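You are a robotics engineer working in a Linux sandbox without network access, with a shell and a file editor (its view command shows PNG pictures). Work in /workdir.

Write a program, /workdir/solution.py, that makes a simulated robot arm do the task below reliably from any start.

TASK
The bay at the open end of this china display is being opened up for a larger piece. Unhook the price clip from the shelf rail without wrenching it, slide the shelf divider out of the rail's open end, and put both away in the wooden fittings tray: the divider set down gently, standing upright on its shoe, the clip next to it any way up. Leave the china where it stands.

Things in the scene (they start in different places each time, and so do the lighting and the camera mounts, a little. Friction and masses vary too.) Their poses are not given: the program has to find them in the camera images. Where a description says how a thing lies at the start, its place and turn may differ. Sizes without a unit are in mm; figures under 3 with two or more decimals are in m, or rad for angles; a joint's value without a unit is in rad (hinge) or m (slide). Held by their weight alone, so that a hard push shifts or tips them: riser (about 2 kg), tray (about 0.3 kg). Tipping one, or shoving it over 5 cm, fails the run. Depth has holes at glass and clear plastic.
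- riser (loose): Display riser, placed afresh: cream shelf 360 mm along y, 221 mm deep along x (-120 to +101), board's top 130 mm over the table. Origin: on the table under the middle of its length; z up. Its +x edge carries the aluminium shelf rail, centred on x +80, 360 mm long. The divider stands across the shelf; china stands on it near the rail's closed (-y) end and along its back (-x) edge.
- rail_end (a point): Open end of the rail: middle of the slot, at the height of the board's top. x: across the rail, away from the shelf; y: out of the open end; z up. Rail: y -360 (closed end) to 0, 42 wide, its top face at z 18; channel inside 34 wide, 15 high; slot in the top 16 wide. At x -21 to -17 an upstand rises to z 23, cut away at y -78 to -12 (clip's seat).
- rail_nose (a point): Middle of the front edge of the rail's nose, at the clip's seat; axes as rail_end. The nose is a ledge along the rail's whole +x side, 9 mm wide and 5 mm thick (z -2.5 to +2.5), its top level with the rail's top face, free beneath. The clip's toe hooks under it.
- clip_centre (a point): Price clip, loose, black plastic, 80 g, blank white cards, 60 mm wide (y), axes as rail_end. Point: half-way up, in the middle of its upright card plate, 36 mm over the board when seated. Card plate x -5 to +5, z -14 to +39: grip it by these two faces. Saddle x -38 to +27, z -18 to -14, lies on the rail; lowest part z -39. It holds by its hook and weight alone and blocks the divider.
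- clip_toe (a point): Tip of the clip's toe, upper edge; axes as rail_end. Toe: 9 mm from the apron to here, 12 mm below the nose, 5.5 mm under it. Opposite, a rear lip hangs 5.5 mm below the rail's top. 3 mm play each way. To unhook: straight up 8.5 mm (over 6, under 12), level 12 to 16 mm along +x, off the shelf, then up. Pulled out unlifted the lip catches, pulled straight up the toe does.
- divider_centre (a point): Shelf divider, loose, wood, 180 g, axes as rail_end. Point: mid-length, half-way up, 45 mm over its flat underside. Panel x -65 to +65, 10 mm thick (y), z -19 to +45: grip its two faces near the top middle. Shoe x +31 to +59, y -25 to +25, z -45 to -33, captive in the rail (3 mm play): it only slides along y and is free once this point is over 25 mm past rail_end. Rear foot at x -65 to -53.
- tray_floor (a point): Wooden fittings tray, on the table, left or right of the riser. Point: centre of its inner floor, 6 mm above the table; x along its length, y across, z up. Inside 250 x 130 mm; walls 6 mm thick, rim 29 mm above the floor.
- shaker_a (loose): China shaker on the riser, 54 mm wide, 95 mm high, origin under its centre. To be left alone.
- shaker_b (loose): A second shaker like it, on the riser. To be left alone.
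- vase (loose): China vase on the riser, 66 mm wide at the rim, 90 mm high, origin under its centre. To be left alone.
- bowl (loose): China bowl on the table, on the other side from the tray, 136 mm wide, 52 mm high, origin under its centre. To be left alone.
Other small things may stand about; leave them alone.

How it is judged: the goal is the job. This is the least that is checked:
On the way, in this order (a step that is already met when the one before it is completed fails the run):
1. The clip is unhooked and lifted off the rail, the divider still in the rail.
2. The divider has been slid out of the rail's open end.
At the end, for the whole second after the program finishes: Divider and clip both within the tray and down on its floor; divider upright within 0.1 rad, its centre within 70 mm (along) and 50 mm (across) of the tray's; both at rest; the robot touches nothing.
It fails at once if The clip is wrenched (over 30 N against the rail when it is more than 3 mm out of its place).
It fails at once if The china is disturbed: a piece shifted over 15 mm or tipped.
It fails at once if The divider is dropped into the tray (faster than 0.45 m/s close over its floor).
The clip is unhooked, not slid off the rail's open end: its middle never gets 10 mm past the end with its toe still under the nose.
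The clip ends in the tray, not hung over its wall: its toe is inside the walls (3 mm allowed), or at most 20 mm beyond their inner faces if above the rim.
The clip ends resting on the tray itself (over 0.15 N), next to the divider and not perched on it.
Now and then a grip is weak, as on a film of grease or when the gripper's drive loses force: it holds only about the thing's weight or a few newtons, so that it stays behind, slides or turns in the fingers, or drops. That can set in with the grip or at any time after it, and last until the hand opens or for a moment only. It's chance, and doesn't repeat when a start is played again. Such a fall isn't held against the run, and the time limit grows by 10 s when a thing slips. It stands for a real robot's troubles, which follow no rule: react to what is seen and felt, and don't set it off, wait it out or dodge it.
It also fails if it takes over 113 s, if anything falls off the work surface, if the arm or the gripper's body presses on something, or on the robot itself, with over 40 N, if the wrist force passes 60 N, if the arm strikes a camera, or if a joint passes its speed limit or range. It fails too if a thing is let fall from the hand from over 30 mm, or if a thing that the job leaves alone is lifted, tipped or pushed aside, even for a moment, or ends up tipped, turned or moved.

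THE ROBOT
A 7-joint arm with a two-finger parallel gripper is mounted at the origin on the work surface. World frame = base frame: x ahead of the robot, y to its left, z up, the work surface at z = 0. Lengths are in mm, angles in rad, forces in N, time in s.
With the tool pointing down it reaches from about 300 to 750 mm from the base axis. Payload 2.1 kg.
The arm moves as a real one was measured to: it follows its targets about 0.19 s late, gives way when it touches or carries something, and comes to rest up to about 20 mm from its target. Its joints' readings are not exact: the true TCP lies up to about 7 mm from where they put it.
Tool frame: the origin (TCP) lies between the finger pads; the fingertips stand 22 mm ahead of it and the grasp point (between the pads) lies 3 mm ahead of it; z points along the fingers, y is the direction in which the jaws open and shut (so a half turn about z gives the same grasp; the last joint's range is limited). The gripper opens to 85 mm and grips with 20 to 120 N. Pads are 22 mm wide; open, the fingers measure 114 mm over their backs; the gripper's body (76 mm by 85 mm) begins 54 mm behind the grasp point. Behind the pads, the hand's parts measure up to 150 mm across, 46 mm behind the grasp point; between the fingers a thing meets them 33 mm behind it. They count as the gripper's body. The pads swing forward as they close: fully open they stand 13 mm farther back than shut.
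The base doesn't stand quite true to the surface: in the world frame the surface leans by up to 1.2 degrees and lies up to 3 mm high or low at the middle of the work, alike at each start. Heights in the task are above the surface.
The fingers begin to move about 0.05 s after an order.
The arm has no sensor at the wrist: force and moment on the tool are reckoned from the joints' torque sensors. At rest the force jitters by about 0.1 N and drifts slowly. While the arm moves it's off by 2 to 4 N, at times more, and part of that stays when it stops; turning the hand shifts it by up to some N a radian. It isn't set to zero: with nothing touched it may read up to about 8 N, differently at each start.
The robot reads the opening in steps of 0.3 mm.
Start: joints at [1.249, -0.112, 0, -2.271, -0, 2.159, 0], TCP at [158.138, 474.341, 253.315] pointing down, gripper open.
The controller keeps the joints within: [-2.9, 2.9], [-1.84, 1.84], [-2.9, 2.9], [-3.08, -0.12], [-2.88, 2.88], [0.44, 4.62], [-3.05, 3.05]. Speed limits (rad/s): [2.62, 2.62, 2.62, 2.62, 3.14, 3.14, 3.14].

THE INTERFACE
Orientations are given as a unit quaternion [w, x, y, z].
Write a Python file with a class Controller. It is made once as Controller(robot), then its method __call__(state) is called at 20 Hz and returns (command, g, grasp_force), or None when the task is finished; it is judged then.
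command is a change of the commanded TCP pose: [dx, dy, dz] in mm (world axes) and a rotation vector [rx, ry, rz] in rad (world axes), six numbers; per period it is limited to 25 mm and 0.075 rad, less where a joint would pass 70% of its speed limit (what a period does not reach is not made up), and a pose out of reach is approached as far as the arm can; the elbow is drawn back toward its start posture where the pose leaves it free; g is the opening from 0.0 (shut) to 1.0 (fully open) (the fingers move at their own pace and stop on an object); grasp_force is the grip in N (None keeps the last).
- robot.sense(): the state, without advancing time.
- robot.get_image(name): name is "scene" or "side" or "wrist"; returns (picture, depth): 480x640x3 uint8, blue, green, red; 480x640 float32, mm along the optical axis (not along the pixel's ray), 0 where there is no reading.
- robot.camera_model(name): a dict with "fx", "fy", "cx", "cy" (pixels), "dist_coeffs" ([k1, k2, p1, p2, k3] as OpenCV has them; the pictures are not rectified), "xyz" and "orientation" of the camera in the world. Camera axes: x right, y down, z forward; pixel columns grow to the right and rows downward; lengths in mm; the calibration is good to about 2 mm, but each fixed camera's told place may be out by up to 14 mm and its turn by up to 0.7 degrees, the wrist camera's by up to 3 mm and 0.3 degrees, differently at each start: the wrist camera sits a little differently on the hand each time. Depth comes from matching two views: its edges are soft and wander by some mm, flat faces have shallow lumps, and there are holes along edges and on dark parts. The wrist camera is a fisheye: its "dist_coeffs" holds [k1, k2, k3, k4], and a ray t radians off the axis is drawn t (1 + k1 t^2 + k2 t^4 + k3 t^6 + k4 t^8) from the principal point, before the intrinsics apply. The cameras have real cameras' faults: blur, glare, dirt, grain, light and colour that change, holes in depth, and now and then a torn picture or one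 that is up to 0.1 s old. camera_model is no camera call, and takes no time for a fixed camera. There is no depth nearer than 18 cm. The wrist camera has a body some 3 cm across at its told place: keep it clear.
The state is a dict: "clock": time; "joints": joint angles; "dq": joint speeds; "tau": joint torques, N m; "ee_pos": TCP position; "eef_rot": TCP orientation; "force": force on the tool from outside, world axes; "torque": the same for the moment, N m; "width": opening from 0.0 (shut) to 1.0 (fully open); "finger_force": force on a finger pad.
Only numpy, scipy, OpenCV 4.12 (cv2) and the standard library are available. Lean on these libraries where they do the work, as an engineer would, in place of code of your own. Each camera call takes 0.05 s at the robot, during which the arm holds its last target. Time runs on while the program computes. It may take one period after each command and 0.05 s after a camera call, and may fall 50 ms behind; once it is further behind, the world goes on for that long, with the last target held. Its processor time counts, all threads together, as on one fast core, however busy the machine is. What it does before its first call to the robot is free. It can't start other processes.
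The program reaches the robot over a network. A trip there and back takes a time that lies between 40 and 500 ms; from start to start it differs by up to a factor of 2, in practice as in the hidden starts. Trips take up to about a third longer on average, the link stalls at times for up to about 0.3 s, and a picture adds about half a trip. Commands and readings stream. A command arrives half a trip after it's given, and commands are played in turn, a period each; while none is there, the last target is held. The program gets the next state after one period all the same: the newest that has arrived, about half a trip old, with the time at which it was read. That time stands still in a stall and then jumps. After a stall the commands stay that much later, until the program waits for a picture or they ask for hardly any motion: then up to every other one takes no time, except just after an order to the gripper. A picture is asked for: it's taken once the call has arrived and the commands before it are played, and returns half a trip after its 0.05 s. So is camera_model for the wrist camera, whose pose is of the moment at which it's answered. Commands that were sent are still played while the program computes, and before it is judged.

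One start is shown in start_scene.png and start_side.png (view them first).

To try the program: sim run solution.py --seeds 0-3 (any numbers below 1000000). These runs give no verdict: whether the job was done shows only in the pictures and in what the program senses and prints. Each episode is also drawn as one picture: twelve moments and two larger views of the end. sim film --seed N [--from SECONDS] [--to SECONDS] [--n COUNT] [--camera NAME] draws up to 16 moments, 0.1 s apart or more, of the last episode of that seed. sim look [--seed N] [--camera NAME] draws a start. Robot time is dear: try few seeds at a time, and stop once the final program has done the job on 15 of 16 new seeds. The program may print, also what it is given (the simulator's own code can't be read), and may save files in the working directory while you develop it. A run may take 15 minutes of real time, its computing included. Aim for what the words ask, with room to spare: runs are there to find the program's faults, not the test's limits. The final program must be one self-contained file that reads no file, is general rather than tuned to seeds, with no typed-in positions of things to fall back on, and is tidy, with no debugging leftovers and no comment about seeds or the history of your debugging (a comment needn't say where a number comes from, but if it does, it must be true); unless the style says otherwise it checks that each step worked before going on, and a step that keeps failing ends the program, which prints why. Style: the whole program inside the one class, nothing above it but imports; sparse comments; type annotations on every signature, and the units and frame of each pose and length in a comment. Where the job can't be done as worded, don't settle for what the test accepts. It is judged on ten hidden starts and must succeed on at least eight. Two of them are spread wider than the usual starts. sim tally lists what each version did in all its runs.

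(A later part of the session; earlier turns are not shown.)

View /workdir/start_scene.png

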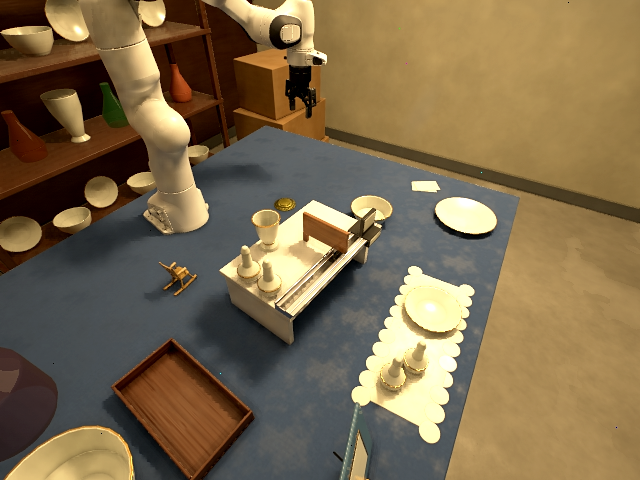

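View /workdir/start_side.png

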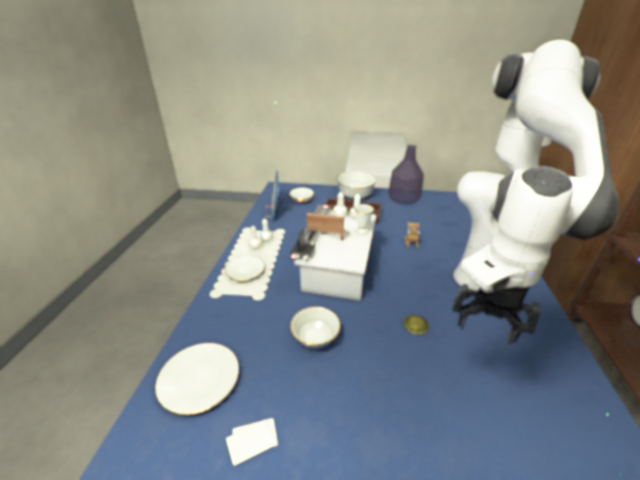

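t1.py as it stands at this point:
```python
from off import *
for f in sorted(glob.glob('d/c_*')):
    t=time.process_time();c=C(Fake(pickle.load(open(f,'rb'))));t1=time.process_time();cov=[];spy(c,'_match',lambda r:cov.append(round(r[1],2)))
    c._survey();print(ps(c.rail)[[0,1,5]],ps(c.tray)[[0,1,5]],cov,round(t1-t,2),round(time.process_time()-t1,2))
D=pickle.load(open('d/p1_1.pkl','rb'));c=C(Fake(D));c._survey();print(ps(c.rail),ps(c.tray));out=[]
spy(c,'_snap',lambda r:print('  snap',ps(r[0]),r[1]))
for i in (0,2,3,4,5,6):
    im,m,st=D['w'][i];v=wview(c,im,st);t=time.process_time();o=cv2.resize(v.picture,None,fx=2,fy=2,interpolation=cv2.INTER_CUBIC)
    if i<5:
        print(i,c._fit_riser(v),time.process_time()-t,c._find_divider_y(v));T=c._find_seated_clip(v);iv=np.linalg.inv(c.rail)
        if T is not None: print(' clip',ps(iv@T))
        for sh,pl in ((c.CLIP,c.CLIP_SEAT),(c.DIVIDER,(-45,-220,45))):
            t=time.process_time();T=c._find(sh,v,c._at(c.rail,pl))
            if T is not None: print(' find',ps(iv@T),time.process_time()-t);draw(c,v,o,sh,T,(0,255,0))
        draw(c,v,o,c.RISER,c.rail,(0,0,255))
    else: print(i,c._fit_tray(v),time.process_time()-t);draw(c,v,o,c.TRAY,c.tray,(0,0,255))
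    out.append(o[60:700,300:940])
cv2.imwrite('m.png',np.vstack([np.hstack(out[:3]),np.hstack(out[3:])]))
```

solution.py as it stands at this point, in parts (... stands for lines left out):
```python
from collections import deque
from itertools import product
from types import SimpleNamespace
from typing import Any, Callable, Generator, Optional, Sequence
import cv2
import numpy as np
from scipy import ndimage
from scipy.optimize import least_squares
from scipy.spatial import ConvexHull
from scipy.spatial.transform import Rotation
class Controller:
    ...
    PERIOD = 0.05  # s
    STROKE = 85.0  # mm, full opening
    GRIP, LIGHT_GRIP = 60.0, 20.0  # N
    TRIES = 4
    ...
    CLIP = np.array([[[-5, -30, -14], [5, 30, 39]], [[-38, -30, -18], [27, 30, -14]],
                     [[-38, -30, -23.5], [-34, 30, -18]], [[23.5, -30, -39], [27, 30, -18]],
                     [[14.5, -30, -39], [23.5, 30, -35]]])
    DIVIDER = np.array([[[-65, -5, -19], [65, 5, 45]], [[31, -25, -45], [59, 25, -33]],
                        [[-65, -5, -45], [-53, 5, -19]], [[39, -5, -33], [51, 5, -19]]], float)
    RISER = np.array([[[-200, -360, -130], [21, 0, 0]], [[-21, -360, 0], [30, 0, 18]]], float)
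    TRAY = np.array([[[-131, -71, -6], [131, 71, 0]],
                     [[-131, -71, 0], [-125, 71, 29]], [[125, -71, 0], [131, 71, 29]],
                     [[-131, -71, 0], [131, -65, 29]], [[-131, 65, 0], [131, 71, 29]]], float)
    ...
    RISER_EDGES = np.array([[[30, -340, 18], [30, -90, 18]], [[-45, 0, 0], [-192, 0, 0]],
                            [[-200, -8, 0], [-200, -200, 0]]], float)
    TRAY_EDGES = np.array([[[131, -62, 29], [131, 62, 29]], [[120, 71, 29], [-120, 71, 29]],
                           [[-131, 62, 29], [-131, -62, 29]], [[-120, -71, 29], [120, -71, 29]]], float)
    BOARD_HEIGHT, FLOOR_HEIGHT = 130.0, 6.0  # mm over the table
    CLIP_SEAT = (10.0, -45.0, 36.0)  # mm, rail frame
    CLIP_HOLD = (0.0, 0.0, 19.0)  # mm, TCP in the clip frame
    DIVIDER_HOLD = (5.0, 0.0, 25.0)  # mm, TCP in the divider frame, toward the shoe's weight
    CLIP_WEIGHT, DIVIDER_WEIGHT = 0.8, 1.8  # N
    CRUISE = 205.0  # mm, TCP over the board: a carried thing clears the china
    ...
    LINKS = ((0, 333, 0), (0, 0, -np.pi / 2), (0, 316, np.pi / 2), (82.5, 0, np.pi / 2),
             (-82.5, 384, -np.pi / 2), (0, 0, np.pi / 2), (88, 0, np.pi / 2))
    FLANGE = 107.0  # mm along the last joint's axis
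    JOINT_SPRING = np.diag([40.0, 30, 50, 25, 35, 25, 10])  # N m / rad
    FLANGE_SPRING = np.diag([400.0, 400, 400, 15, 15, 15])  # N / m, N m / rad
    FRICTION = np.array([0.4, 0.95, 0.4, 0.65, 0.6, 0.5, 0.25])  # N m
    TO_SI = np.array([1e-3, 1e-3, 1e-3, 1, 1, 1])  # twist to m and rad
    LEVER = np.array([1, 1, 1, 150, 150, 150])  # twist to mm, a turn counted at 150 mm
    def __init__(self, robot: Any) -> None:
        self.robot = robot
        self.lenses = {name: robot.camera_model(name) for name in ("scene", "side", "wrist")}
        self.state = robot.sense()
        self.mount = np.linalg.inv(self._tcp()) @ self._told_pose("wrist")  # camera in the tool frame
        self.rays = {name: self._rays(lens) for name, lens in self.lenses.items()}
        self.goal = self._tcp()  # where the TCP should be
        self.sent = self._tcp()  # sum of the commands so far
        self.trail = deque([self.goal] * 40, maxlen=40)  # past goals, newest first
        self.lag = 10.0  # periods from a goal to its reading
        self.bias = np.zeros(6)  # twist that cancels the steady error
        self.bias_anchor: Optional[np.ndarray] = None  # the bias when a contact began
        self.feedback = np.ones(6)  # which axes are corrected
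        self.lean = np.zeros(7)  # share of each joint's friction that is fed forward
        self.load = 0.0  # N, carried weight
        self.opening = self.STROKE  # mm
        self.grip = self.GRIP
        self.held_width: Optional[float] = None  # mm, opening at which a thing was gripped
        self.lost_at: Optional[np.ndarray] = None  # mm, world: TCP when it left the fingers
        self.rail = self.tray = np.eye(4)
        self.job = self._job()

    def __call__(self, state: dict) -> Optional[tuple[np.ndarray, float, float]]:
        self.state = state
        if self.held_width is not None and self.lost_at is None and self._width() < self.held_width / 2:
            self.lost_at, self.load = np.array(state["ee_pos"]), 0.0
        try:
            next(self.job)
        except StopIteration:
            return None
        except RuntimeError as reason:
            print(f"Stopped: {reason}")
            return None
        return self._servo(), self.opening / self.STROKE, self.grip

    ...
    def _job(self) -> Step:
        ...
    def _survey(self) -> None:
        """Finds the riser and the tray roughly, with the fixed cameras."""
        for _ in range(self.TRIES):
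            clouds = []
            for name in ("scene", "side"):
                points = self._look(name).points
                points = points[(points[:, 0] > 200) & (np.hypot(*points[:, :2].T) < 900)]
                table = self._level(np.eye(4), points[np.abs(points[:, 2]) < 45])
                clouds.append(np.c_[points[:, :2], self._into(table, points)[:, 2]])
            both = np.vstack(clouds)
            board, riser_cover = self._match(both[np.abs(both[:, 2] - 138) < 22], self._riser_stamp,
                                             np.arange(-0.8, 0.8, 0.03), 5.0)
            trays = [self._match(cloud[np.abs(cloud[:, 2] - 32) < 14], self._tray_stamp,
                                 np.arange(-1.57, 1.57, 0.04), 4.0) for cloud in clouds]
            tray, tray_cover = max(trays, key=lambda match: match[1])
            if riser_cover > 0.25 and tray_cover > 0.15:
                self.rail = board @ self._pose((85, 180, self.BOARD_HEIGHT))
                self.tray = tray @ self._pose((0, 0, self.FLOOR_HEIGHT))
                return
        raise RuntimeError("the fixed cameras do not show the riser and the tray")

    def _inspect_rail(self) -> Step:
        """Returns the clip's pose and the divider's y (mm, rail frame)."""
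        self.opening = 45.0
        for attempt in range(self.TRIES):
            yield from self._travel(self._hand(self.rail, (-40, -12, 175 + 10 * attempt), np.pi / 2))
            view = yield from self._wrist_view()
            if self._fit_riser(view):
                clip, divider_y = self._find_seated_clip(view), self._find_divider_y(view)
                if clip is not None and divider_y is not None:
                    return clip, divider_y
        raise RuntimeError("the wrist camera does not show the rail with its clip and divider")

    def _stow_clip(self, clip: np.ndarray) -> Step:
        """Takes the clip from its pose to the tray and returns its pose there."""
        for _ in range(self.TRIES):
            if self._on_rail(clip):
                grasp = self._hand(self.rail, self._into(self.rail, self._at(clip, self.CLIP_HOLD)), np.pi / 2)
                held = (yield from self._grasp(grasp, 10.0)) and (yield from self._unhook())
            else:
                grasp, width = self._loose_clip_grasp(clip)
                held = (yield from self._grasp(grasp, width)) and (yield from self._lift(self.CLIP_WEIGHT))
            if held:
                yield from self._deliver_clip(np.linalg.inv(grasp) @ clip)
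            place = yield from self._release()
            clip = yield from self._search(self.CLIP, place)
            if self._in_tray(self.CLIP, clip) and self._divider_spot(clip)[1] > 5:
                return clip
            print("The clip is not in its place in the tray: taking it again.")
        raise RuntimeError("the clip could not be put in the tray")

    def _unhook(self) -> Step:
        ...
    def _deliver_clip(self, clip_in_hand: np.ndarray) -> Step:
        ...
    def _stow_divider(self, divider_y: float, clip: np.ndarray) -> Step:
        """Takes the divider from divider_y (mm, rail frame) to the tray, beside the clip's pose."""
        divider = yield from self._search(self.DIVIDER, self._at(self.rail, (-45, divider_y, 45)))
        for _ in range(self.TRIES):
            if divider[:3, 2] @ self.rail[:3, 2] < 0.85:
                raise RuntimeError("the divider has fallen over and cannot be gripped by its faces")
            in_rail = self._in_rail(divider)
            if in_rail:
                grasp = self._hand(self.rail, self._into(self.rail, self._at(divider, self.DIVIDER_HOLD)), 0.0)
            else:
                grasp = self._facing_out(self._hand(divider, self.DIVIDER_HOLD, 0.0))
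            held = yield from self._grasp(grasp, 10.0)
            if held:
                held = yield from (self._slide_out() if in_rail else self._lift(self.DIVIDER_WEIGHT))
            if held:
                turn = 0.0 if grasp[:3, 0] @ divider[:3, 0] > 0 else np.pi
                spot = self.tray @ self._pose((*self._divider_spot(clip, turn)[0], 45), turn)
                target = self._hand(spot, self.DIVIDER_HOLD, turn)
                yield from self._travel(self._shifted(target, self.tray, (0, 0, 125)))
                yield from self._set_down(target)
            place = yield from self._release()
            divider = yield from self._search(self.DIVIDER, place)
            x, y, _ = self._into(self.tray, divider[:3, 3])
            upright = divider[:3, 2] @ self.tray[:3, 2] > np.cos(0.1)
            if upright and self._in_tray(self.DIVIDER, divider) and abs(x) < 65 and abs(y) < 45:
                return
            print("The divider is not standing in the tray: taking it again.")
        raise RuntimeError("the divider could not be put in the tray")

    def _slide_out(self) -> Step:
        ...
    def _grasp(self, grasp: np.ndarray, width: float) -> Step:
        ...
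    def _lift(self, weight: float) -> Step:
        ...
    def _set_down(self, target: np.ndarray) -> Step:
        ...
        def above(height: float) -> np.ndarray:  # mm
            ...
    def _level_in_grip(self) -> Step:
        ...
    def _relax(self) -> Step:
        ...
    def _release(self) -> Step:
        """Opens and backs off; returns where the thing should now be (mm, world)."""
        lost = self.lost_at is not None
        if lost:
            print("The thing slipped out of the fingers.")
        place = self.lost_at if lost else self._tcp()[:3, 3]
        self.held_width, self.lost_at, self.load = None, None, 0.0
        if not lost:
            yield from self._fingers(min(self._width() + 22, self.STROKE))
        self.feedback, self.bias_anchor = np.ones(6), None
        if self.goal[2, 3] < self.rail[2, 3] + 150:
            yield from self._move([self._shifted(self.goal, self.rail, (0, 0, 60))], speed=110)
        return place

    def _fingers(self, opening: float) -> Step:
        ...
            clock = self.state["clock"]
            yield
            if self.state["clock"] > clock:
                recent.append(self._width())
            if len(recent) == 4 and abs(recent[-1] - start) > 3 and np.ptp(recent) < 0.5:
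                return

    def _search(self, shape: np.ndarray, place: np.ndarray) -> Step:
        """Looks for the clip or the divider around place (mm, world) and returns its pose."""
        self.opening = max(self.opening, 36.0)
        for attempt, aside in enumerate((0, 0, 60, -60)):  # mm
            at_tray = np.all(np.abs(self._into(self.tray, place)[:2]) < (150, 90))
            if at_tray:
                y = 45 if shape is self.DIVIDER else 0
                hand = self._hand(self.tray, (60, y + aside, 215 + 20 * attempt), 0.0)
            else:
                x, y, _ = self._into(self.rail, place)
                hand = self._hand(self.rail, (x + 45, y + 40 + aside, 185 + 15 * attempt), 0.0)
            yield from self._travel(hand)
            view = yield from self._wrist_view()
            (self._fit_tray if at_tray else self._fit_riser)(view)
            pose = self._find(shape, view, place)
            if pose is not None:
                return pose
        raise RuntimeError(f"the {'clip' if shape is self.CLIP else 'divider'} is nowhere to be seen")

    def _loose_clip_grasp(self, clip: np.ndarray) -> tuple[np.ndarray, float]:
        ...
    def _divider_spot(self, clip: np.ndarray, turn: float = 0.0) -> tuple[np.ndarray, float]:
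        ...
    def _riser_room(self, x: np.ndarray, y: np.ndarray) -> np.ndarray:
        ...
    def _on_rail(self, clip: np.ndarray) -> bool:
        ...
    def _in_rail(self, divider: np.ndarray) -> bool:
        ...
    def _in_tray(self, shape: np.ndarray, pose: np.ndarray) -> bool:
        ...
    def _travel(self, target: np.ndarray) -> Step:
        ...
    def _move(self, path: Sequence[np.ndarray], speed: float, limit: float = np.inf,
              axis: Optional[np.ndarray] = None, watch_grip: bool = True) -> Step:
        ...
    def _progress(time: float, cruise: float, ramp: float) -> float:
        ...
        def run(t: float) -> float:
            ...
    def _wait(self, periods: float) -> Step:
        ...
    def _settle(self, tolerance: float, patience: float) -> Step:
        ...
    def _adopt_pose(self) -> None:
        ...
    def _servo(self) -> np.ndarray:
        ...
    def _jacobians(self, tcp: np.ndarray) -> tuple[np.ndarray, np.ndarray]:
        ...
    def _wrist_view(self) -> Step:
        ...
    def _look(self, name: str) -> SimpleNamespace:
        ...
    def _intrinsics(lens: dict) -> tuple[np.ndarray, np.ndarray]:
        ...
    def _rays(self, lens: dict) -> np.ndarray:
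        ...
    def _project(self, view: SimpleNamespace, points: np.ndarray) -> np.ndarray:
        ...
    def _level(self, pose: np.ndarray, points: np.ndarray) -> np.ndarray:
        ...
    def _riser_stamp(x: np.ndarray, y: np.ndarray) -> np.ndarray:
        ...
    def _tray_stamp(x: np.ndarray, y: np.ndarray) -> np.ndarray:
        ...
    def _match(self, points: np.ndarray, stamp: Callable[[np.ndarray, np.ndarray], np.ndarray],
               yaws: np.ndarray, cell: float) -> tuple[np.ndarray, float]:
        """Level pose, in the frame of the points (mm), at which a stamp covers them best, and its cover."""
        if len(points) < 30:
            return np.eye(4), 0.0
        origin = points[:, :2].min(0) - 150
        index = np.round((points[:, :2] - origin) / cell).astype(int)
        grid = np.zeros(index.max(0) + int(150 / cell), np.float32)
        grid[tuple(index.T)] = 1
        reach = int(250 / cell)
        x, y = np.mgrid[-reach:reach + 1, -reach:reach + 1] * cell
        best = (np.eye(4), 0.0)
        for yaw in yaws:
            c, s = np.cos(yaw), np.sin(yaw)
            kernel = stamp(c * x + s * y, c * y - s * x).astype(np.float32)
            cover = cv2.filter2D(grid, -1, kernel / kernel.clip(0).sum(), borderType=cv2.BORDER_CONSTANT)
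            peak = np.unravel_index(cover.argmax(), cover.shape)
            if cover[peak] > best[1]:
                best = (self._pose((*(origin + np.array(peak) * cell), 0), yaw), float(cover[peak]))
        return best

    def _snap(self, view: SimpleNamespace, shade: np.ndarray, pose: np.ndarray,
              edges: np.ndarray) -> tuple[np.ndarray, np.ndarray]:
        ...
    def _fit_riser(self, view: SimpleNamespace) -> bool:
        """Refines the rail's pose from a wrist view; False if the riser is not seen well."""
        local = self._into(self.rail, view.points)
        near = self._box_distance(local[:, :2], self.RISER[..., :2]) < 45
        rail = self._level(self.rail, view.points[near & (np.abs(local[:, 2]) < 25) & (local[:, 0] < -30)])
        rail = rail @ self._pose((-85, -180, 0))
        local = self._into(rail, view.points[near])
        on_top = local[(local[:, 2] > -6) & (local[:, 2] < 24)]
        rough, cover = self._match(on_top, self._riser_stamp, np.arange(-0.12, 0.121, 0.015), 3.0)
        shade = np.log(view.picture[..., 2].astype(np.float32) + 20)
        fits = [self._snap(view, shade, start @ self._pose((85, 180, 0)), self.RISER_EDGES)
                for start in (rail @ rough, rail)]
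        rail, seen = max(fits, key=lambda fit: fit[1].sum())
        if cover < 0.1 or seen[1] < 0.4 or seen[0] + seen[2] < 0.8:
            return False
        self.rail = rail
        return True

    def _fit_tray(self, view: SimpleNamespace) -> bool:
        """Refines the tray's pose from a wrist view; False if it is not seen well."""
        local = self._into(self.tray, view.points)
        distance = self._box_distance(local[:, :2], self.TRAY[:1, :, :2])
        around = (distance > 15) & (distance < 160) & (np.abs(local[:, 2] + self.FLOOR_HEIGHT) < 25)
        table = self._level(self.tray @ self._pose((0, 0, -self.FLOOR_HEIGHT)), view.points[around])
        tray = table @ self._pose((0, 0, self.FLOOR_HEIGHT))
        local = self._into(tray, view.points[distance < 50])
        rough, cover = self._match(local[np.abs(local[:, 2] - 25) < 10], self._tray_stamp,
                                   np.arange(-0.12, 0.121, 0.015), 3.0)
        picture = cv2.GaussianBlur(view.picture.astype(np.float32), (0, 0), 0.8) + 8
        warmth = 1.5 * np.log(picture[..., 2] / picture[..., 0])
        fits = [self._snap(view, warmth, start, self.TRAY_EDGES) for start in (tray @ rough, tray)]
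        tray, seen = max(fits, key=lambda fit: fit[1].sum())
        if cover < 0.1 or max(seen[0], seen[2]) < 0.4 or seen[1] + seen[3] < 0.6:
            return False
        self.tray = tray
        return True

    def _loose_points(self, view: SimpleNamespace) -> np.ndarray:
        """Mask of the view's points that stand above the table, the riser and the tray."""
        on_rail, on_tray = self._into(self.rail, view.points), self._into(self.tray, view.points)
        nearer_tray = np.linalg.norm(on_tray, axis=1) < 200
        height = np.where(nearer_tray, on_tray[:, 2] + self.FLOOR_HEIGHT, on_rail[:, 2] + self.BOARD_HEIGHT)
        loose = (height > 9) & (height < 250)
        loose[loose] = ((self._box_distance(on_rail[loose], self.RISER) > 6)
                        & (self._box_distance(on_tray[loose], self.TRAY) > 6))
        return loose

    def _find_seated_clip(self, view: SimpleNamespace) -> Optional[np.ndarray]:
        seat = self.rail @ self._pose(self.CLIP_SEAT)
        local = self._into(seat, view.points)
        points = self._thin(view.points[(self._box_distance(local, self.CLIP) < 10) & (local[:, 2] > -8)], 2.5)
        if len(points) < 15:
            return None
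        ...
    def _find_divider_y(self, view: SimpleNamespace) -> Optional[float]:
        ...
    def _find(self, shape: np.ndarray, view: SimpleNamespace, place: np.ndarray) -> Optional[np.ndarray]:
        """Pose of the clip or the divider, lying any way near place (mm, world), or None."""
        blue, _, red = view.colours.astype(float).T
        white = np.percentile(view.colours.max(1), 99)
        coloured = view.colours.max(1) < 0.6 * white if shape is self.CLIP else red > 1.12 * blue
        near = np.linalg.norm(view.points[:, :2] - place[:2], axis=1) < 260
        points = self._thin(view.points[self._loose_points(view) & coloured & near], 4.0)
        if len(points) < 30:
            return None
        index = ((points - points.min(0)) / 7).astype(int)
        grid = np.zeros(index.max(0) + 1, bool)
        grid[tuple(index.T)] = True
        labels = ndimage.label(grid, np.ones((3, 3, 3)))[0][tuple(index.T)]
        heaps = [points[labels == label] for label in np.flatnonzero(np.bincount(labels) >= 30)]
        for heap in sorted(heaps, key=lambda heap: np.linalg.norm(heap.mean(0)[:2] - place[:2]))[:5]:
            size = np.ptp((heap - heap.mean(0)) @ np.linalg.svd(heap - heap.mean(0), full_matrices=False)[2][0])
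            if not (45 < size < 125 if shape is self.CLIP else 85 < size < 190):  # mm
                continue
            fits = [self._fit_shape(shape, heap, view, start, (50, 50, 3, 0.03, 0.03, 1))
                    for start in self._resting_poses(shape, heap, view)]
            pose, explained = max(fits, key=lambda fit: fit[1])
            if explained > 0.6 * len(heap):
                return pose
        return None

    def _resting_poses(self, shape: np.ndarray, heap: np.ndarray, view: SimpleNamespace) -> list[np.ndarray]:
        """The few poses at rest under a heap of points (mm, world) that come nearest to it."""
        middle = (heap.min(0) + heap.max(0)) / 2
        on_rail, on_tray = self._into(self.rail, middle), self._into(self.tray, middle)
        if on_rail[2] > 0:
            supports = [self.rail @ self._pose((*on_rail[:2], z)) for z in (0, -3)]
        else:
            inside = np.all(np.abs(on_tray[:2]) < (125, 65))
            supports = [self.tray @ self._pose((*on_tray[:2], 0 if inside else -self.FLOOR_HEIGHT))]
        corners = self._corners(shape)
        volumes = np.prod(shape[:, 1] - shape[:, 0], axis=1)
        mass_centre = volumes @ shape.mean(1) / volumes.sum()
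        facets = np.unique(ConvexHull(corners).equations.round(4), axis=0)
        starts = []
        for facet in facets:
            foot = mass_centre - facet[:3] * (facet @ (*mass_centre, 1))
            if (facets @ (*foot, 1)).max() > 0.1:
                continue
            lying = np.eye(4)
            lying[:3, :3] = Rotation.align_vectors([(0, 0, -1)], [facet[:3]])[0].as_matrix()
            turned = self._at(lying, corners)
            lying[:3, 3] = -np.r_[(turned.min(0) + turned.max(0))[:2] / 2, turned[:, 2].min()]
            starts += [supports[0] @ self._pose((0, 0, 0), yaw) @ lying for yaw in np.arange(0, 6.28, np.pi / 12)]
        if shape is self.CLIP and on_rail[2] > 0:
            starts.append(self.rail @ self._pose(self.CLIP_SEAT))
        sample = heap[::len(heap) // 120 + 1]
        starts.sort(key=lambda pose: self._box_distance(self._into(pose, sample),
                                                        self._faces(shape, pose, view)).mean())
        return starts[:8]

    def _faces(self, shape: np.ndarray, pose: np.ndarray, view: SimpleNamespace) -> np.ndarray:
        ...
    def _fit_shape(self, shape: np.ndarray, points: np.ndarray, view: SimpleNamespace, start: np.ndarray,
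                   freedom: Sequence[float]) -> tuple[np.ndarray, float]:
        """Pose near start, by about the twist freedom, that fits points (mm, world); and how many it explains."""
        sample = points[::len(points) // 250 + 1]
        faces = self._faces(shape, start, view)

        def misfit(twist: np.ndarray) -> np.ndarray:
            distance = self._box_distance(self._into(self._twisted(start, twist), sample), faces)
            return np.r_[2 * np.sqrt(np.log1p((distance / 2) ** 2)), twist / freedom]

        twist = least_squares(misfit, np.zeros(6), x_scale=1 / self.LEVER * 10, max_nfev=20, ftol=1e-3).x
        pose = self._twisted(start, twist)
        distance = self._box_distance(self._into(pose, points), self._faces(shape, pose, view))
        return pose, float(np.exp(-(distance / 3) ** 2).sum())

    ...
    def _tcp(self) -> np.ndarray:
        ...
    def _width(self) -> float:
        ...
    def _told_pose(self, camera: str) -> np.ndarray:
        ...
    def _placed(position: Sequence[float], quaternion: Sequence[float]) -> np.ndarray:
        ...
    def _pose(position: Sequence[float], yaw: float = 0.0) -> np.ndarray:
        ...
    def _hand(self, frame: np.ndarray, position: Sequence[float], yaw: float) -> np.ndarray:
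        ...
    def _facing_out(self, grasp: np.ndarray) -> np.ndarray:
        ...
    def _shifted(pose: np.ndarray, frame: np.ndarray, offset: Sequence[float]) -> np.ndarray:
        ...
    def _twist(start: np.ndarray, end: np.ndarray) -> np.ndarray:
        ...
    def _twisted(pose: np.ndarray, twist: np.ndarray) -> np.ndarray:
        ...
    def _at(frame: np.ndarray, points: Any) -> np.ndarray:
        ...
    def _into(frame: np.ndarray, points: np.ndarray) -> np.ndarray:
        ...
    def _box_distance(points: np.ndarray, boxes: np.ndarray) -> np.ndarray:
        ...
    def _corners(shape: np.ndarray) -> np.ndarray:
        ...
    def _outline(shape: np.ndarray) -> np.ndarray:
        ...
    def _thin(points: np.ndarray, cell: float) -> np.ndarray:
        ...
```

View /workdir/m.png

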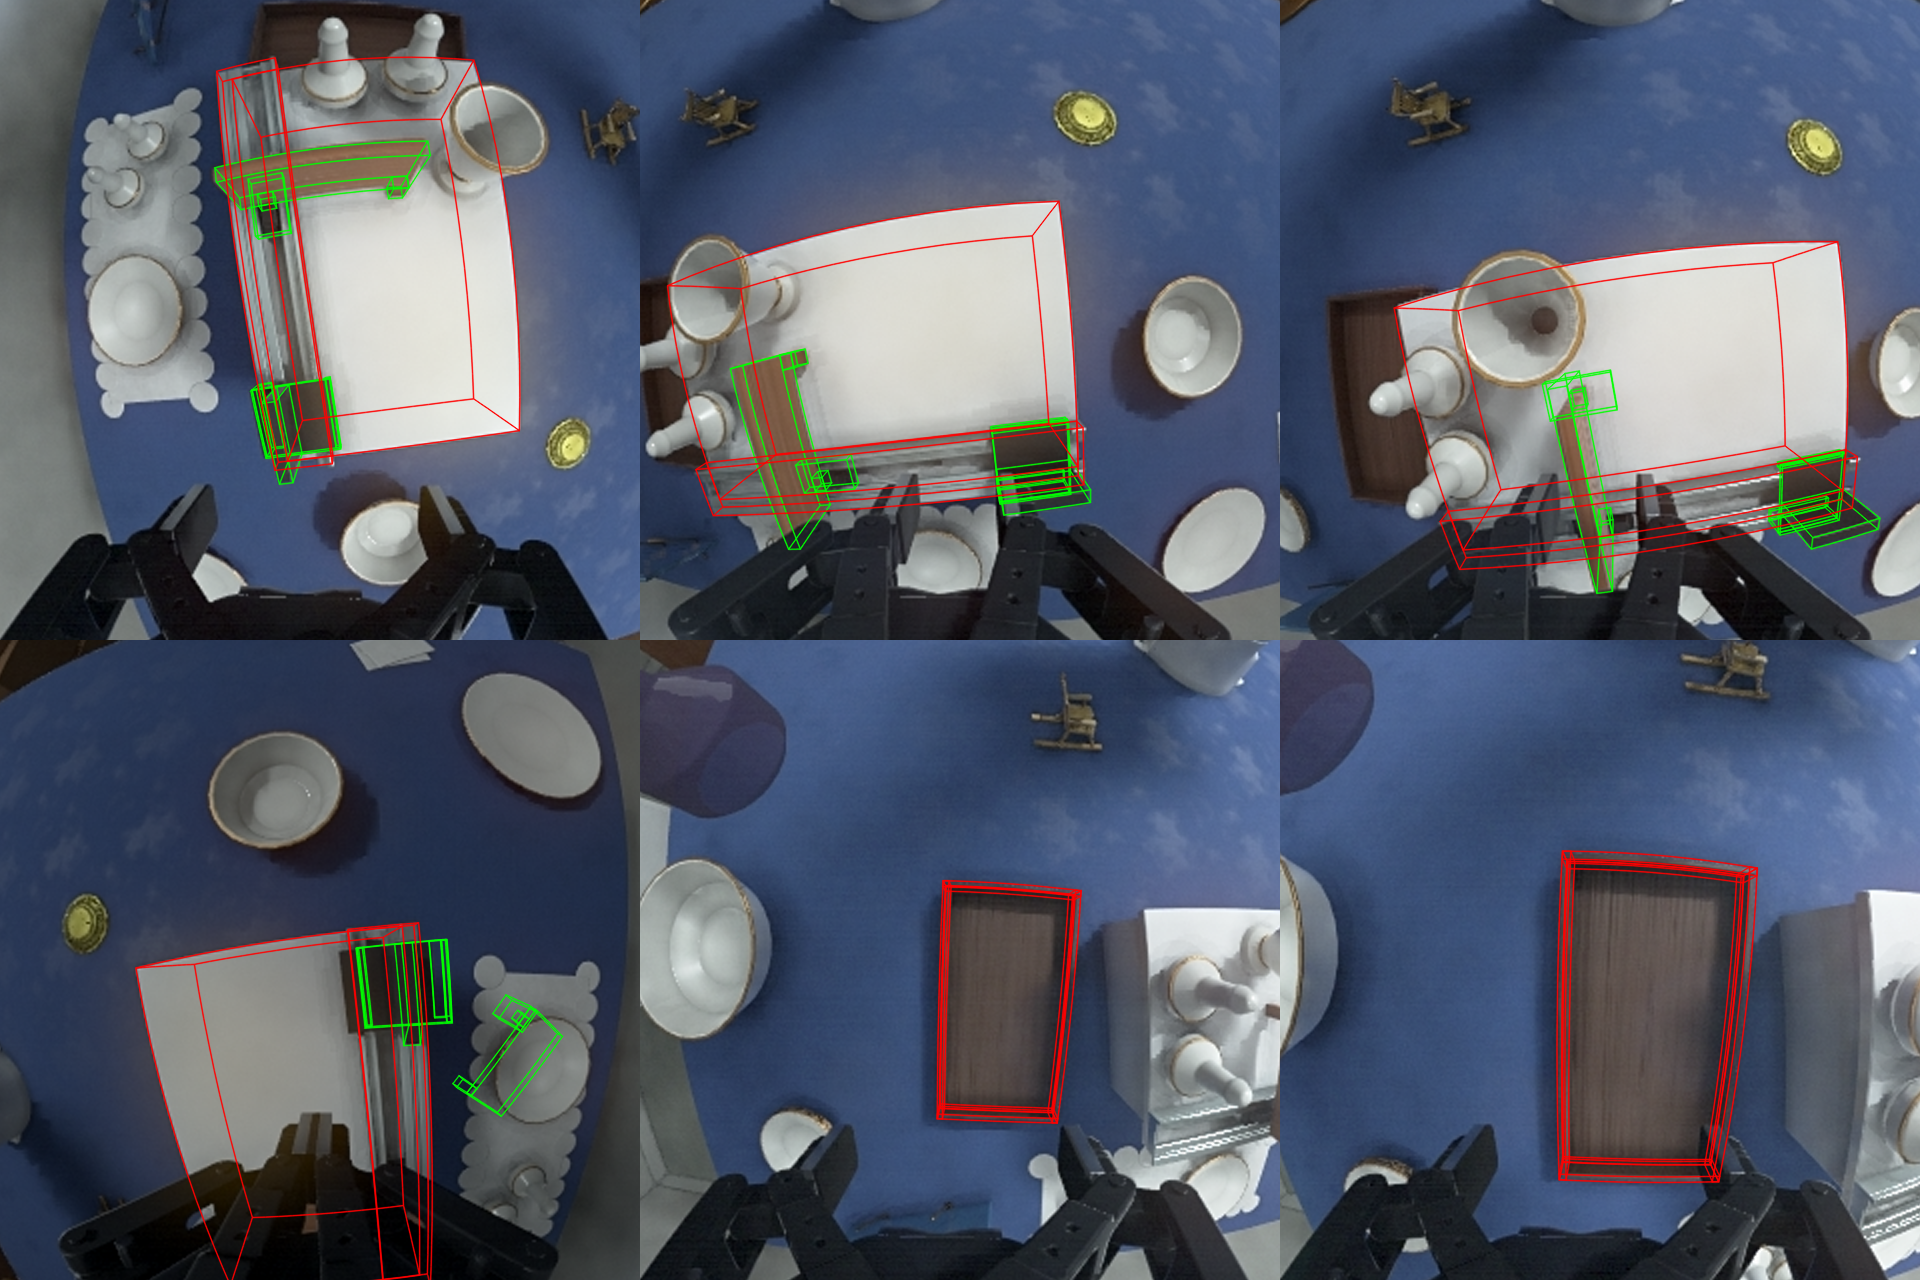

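```bash
cd /workdir; cat > ed.py <<'E'
import re
def sub(a,b,f='solution.py'):
    s=open(f).read(); assert s.count(a)==1,(s.count(a),a); open(f,'w').write(s.replace(a,b))
def meth(name,new,f='solution.py'):
    s=open(f).read(); m=re.search(r'    def %s\(.*?(?=\n    (def |@|# ---)|\Z)'%name,s,re.S); assert m,name
    open(f,'w').write(s[:m.start()]+new.strip('\n')+'\n'+s[m.end():] if new.strip() else s[:m.start()]+s[m.end()+1:])
E
cat > e1.py <<'E'
from ed import *
sub("points = points[(points[:, 0] > 200) & (np.hypot(*points[:, :2].T) < 900)]","points = points[(points[:, 0] > 170) & (np.abs(points[:, 1]) < 650) & (np.hypot(*points[:, :2].T) < 920)]")
sub("np.arange(-0.8, 0.8, 0.03), 5.0)","np.arange(-0.8, 0.8, 0.04), 8.0)")
sub("np.arange(-1.57, 1.57, 0.04), 4.0)","np.arange(-1.56, 1.57, 0.06), 7.0)")
sub("origin = points[:, :2].min(0) - 150","origin = points[:, :2].min(0) - 40")
sub("index.max(0) + int(150 / cell)","index.max(0) + int(40 / cell)")
sub("reach = int(250 / cell)","reach = int(240 / cell)")
sub("np.arange(-0.12, 0.121, 0.015), 3.0)\n        shade","np.arange(-0.12, 0.121, 0.02), 4.0)\n        shade")
sub("np.arange(-0.12, 0.121, 0.015), 3.0)","np.arange(-0.12, 0.121, 0.02), 4.0)")
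meth('_find_seated_clip','')
meth('_find','''
    def _confirm(self, shape: np.ndarray, view: SimpleNamespace, guess: np.ndarray) -> Optional[np.ndarray]:
        """Pose of the clip or the divider if it is about at the pose guess, or None."""
        points = view.points[self._loose_points(view, guess[:3, 3], 110)]
        points = self._thin(points[self._box_distance(self._into(guess, points), shape) < 14], 3.0)
        if len(points) < 40:
            return None
        pose = self._fit_shape(shape, points, view, guess, (10, 10, 1, 0.01, 0.01, 0.03))
        explained, refuted = self._evidence(shape, pose, view, points)
        return pose if explained > 0.6 and refuted < 0.15 else None

    def _find(self, shape: np.ndarray, view: SimpleNamespace, guess: np.ndarray) -> Optional[np.ndarray]:
        """Pose of the clip or the divider, lying any way within sight of the pose guess, or None."""
        colours = view.colours.astype(float) + 5
        white = np.median(colours[colours.sum(1) >= np.percentile(colours.sum(1), 98)], axis=0)
        blue, green, red = (colours / white).T
        coloured = green < 0.55 if shape is self.CLIP else red > 1.25 * blue
        points = self._thin(view.points[self._loose_points(view, guess[:3, 3], 280) & coloured], 3.0)
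        if len(points) < 40:
            return None
        index = ((points - points.min(0)) / 6).astype(int)
        grid = np.zeros(index.max(0) + 1, bool)
        grid[tuple(index.T)] = True
        labels = ndimage.label(grid, np.ones((3, 3, 3)))[0][tuple(index.T)]
        heaps = [points[labels == label] for label in np.flatnonzero(np.bincount(labels) >= 40)]
        for heap in sorted(heaps, key=lambda heap: np.linalg.norm(heap.mean(0)[:2] - guess[:2, 3]))[:5]:
            size = max(cv2.minAreaRect(heap[:, :2].astype(np.float32))[1])
            if not (45 < size < 125 if shape is self.CLIP else 85 < size < 170):  # mm
                continue
            fits = []
            for start in self._resting_poses(shape, heap, view):
                pose = self._fit_shape(shape, heap, view, start, (50, 50, 2, 0.02, 0.02, 1))
                explained, refuted = self._evidence(shape, pose, view, heap)
                if explained > 0.55 and refuted < 0.2:
                    fits.append((explained - refuted - 0.01 * np.linalg.norm(self._twist(guess, pose)[3:]), pose))
            if fits:
                return max(fits, key=lambda fit: fit[0])[1]
        return None

    def _evidence(self, shape: np.ndarray, pose: np.ndarray, view: SimpleNamespace,
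                  points: np.ndarray) -> tuple[float, float]:
        """Share of the points (mm, world) on the shape at a pose, and share of it the camera saw through."""
        distance = self._box_distance(self._into(pose, points), self._faces(shape, pose, view))
        eye = self._into(pose, view.pose[:3, 3])
        sights = self._into(pose, view.points[::3]) - eye
        ranges = np.linalg.norm(sights, axis=1)
        toward = sights @ -eye > ranges * np.sqrt(max(eye @ eye - 90 ** 2, 0))
        crossings = (shape - eye) / (sights[toward] / ranges[toward, None] + 1e-9)[:, None, None]
        entry, leave = crossings.min(2).max(2), crossings.max(2).min(2)
        beyond = ranges[toward] - np.where(entry < leave, entry, np.inf).min(1)
        return float(np.mean(distance < 3)), float((beyond > 8).sum() / max((beyond > -8).sum(), 1))
''')
meth('_loose_points','''
    def _loose_points(self, view: SimpleNamespace, place: np.ndarray, radius: float) -> np.ndarray:
        """Mask of the points within radius of place (mm, world) that are not table, riser or tray."""
        loose = np.linalg.norm(view.points[:, :2] - place[:2], axis=1) < radius
        on_rail, on_tray = self._into(self.rail, view.points[loose]), self._into(self.tray, view.points[loose])
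        at_tray = np.linalg.norm(on_tray, axis=1) < 200
        height = np.where(at_tray, on_tray[:, 2] + self.FLOOR_HEIGHT, on_rail[:, 2] + self.BOARD_HEIGHT)
        loose[loose] = ((height > 8) & (height < 250) & (self._box_distance(on_rail, self.RISER) > 6)
                        & (self._box_distance(on_tray, self.TRAY) > 5))
        return loose
''')
sub("""freedom: Sequence[float]) -> tuple[np.ndarray, float]:
        \"\"\"Pose near start, by about the twist freedom, that fits points (mm, world); and how many it explains.""","""freedom: Sequence[float]) -> np.ndarray:
        \"\"\"The pose, about the twist freedom from start, at which a shape fits points (mm, world).""")
sub("""        pose = self._twisted(start, twist)
        distance = self._box_distance(self._into(pose, points), self._faces(shape, pose, view))
        return pose, float(np.exp(-(distance / 3) ** 2).sum())
""","        return self._twisted(start, twist)\n")
sub("""        if on_rail[2] > 0:
            supports = [self.rail @ self._pose((*on_rail[:2], z)) for z in (0, -3)]""","""        if on_rail[2] > 0:
            support = self.rail @ self._pose((*on_rail[:2], 0))""")
sub("supports = [self.tray @ self._pose((*on_tray[:2], 0 if inside else -self.FLOOR_HEIGHT))]","support = self.tray @ self._pose((*on_tray[:2], 0 if inside else -self.FLOOR_HEIGHT))")
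sub("supports[0] @","support @")
sub("""        if shape is self.CLIP and on_rail[2] > 0:
            starts.append(self.rail @ self._pose(self.CLIP_SEAT))
""","""        if shape is self.CLIP and on_rail[2] > 0:
            starts.append(self.rail @ self._pose((on_rail[0], on_rail[1], self.CLIP_SEAT[2])))
""")
sub("clip, divider_y = self._find_seated_clip(view), self._find_divider_y(view)","clip = self._confirm(self.CLIP, view, self.rail @ self._pose(self.CLIP_SEAT))\n                divider_y = self._find_divider_y(view)")
sub("""            if held:
                yield from self._deliver_clip(np.linalg.inv(grasp) @ clip)
            place = yield from self._release()
            clip = yield from self._search(self.CLIP, place)
""","""            in_hand = np.linalg.inv(grasp) @ clip
            if held:
                yield from self._deliver_clip(in_hand)
            left_at = yield from self._release()
            clip = yield from self._search(self.CLIP, left_at @ in_hand)
""")
sub("self._at(self.rail, (-45, divider_y, 45)))","self.rail @ self._pose((-45, divider_y, 45)))")
sub("""            place = yield from self._release()
            divider = yield from self._search(self.DIVIDER, place)""","""            left_at = yield from self._release()
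            divider = yield from self._search(self.DIVIDER, left_at @ np.linalg.inv(grasp) @ divider)""")
sub("self.lost_at, self.load = np.array(state[\"ee_pos\"]), 0.0","self.lost_at, self.load = self._tcp(), 0.0")
sub("# mm, world: TCP when it left the fingers","# TCP pose when it left the fingers")
sub("returns where the thing should now be (mm, world).","returns the TCP pose at which the thing was left.")
sub("place = self.lost_at if lost else self._tcp()[:3, 3]","left_at = self.lost_at if lost else self._tcp()")
sub("        return place\n","        return left_at\n")
sub('''shape: np.ndarray, place: np.ndarray) -> Step:
        """Looks for the clip or the divider around place (mm, world) and returns its pose."""
''','''shape: np.ndarray, guess: np.ndarray) -> Step:
        """Looks for the clip or the divider, first at the pose guess, and returns its pose."""
        place = guess[:3, 3]
''')
sub("""            pose = self._find(shape, view, place)
            if pose is not None:
                return pose
""","""            for locate in (self._confirm, self._find):
                pose = locate(shape, view, guess)
                if pose is not None:
                    return pose
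""")
E
python3 e1.py
sed -i "s/c._find_seated_clip(v)/c._confirm(c.CLIP,v,c.rail@c._pose(c.CLIP_SEAT))/; s/T=c._find(sh,v,c._at(c.rail,pl))/print(' conf',c._confirm(sh,v,c.rail@c._pose(pl)) is not None);T=c._find(sh,v,c.rail@c._pose(pl))/; s/^for i in (0,2,3/spy(c,'_evidence',lambda r:print(np.round(r,2),end=''))\nfor i in (0,2,3/" t1.py
OMP_NUM_THREADS=1 OPENBLAS_NUM_THREADS=1 python3 t1.py | grep -v snap
cat > devtail.py <<'E'


import pickle, time, os
Base = Controller
def _ps(T): return np.r_[T[:3,3].round(1),Rotation.from_matrix(T[:3,:3]).as_rotvec().round(3)].tolist()
class Controller(Base):
    def __init__(s, robot):
        s.D={'log':[],'w':[],'ev':[]}; s.last=None; s.mark=0
        class P:
            sense=staticmethod(robot.sense); camera_model=staticmethod(robot.camera_model)
            @staticmethod
            def get_image(n):
                im=robot.get_image(n); s.im=im; return im
        super().__init__(P); s.D['lenses']=s.lenses; s.D['st0']=s.state
    def _look(s,n):
        v=super()._look(n); s.D['w'].append(dict(name=n,im=s.im,st=s.state,rail=s.rail,tray=s.tray,fits=[])); return v
    def _note(s,*a): print('  %.1f'%s.state['clock'],*a)
    def _snap(s,*a):
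        r=super()._snap(*a); s.seen=r[1].round(2); return r
    def _fit_riser(s,v):
        r=super()._fit_riser(v); s._note('riser',r,_ps(s.rail),s.seen); s.D['w'][-1]['fits'].append(('RISER',s.rail)); return r
    def _fit_tray(s,v):
        r=super()._fit_tray(v); s._note('tray',r,_ps(s.tray),s.seen); s.D['w'][-1]['fits'].append(('TRAY',s.tray)); return r
    def _evidence(s,*a):
        r=super()._evidence(*a); s.evs.append(tuple(round(x,2) for x in r)); return r
    def _rec(s,k,sh,T):
        n='CLIP' if sh is s.CLIP else 'DIVIDER'
        if T is not None:
            s.D['w'][-1]['fits'].append((n,T)); F=s.rail if T[2,3]>120 else s.tray
        s._note(k,n,None if T is None else _ps(np.linalg.inv(F)@T),sorted(s.evs,key=lambda e:e[1]-e[0])[:2]); return T
    def _confirm(s,sh,v,g): s.evs=[]; s.D['w'][-1]['guess']=g; return s._rec('confirm',sh,super()._confirm(sh,v,g))
    def _find(s,sh,v,g): s.evs=[]; return s._rec('find',sh,super()._find(sh,v,g))
    def __call__(s,st):
        c=super().__call__(st)
        g=s.job; names=[]
        while g is not None and hasattr(g,'gi_code'): names.append(g.gi_code.co_name); g=g.gi_yieldfrom
        ph='/'.join(names[2:] or names)
        if ph!=s.last: s.D['ev'].append((st['clock'],ph)); s.last=ph
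        s.D['log'].append(dict(st=st,goal=s.goal,sent=s.sent,bias=s.bias,lean=s.lean,lag=s.lag,op=s.opening,ph=ph,held=s.held_width))
        if c is None:
            fn='d/r_%d.pkl'%(time.time_ns()//1000%10**10); print('log',fn,'lag %.1f'%s.lag); pickle.dump(s.D,open(fn,'wb'))
        return c
E
cat > go.sh <<'E'
cat solution.py devtail.py > dev.py; sim run dev.py --seeds $1
E
sh go.sh 1
```

```text
[598.4  102.9   -0.08] [489.6  409.2    0.12] [0.8, 0.52, 0.78] 0.68 1.3
[647.4  253.2   -0.16] [ 544.4  -304.3     0.06] [0.83, 0.94, 0.26] 0.23 1.3
[641.4 216.7   0. ] [592.6  325.8    0.06] [0.87, 0.32, 0.72] 0.16 1.31
[634.   133.1   -0.12] [ 564.4  -326.      0.12] [0.86, 0.87, 0.27] 0.17 1.25
[555.3 277.6   0. ] [460.8  434.6    0.06] [0.86, 0.36, 0.79] 0.18 1.31
[529.3  110.7    0.04] [ 452.4 -416.4    0. ] [0.84, 0.89, 0.21] 0.17 1.34
[570.6  295.3   -0.08] [382.6  417.2    0.12] [0.85, 0.25, 0.83] 0.23 1.4
[648.1  298.8    0.08] [ 613.1 -283.9    0. ] [0.82, 0.92, 0.23] 0.19 1.26
[584.5  139.4   -0.08] [406.2 333.5   0. ] [0.85, 0.44, 0.86] 0.49 1.28
[521.5 273.5   0. ] [487.1  429.5    0.06] [0.72, 0.3, 0.85] 0.2 1.35
[598.6  157.2   -0.12] [ 480.6  -353.8     0.06] [0.85, 0.85, 0.25] 0.25 1.4
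[590.7   94.3   -0.08] [536.8 332.3   0. ] [0.87, 0.67, 0.82] 0.26 1.33
[585.9  203.7  130.     0.     0.     0.16] [ 543.1  -283.7     6.      0.      0.     -0.06]
0 True 0.20964306599999816 -225.0
[0.97 0.01] clip [  8.7   -43.5    35.8    -0.002   0.004   0.005]
[0.97 0.01] conf True
[0.98 0.02][0.98 0.01][0.19 0.53][0.84 0.19][0.19 0.53][0.98 0.01][0.98 0.01][0.83 0.19] find [  8.4   -43.6    35.8    -0.003   0.02    0.012] 0.3185682519999986
[0.95 0.01] conf True
[0.99 0.03][0.99 0.09][0.98 0.44][0.98 0.43][0.99 0.09][0.99 0.03][0.98 0.45][0.99 0.09] find [ -44.6   -221.6     43.2     -0.003   -0.008    0.001] 0.45244635199999905
2 True 0.17820553800000027 -225.0
[0.93 0.02] clip [  9.    -43.1    35.7     0.001   0.002   0.002]
[0.93 0.02] conf True
[0.92 0.02][0.92 0.01][0.42 0.39][0.92 0.01][0.4  0.56][0.43 0.41][0.78 0.18][0.78 0.18] find [  9.3   -43.2    35.5    -0.023  -0.034  -0.006] 0.31050714599999907
[0.98 0.01] conf True
[0.98 0.19][0.99 0.01][0.61 0.51][0.97 0.3 ][0.97 0.29][0.98 0.19][0.62 0.33][0.97 0.12] find [ -43.7   -221.6     44.5     -0.007    0.009    0.011] 0.29744036900000026
3 True 0.17974934499999762 None
[0.98 0.  ] clip [  9.4   -45.3    35.9    -0.001  -0.002  -0.016]
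[0.98 0.  ] conf True
[0.99 0.  ][0.99 0.  ][0.84 0.11][0.48 0.54][0.99 0.  ][0.48 0.53][0.99 0.  ][0.48 0.54] find [  9.7   -45.3    36.     -0.004  -0.025  -0.013] 0.3234194129999999
[0.97 0.  ] conf True
4 True 0.16588375299999925 None
[0.75 0.03] clip [  9.5   -45.1    36.2    -0.002  -0.007  -0.003]
[0.75 0.03] conf True
[0.82 0.3 ][0.82 0.3 ][0.82 0.31][0.82 0.4 ][0.82 0.3 ][0.82 0.4 ][0.82 0.3 ][0.76 0.08] find [ 11.6   -45.5    36.1     0.002  -0.068   0.003] 0.3232591969999987
 conf False
5 True 0.17048758099999972
6 True 0.1769415599999995
seed 1: ran (61.13 s, 1.52 s of it while the program computed)
  peaks (forces smoothed over 0.04 s; joint_speed as a share of its limit): {'wrist_N': 7.5, 'joint_speed': 0.34}
  printed:
      5.2 riser True [598.3, 203.2, 135.1, -0.005, -0.001, 0.123] [0.87 0.97 1.  ]
      5.2 confirm CLIP [8.7, -43.6, 36.0, -0.004, 0.005, 0.003] [(0.99, 0.0)]
      20.2 tray True [542.7, -290.0, 11.8, -0.014, 0.005, -0.054] [0.2  0.7  0.97 0.73]
    Touched down 13 mm early: letting it level in a light grip.
      31.4 tray True [541.9, -291.3, 11.9, -0.017, 0.006, -0.061] [0.97 1.   1.   1.  ]
      31.4 confirm CLIP None [(0.31, 0.99)]
      31.4 find CLIP [-76.3, -1.3, 33.0, -0.227, -0.225, -1.541] [(0.91, 0.02), (0.91, 0.02)]
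      34.8 riser True [598.9, 196.7, 131.9, -0.015, 0.001, 0.123] [0.93 1.   1.  ]
      34.8 confirm DIVIDER [-42.5, -221.2, 44.7, 0.011, -0.002, 0.002] [(0.93, 0.05)]
      59.5 tray True [542.3, -290.7, 12.8, -0.016, 0.004, -0.06] [0.9 1.  1.  1. ]
      59.5 confirm DIVIDER [37.0, 13.1, 44.7, 0.016, -0.007, 0.001] [(0.92, 0.03)]
    Done: the divider and the clip are in the tray.
    log d/r_8050411544.pkl lag 9.9
seed 1 drawn, picture: /workdir/pics/film_15_1.png
1 run
```

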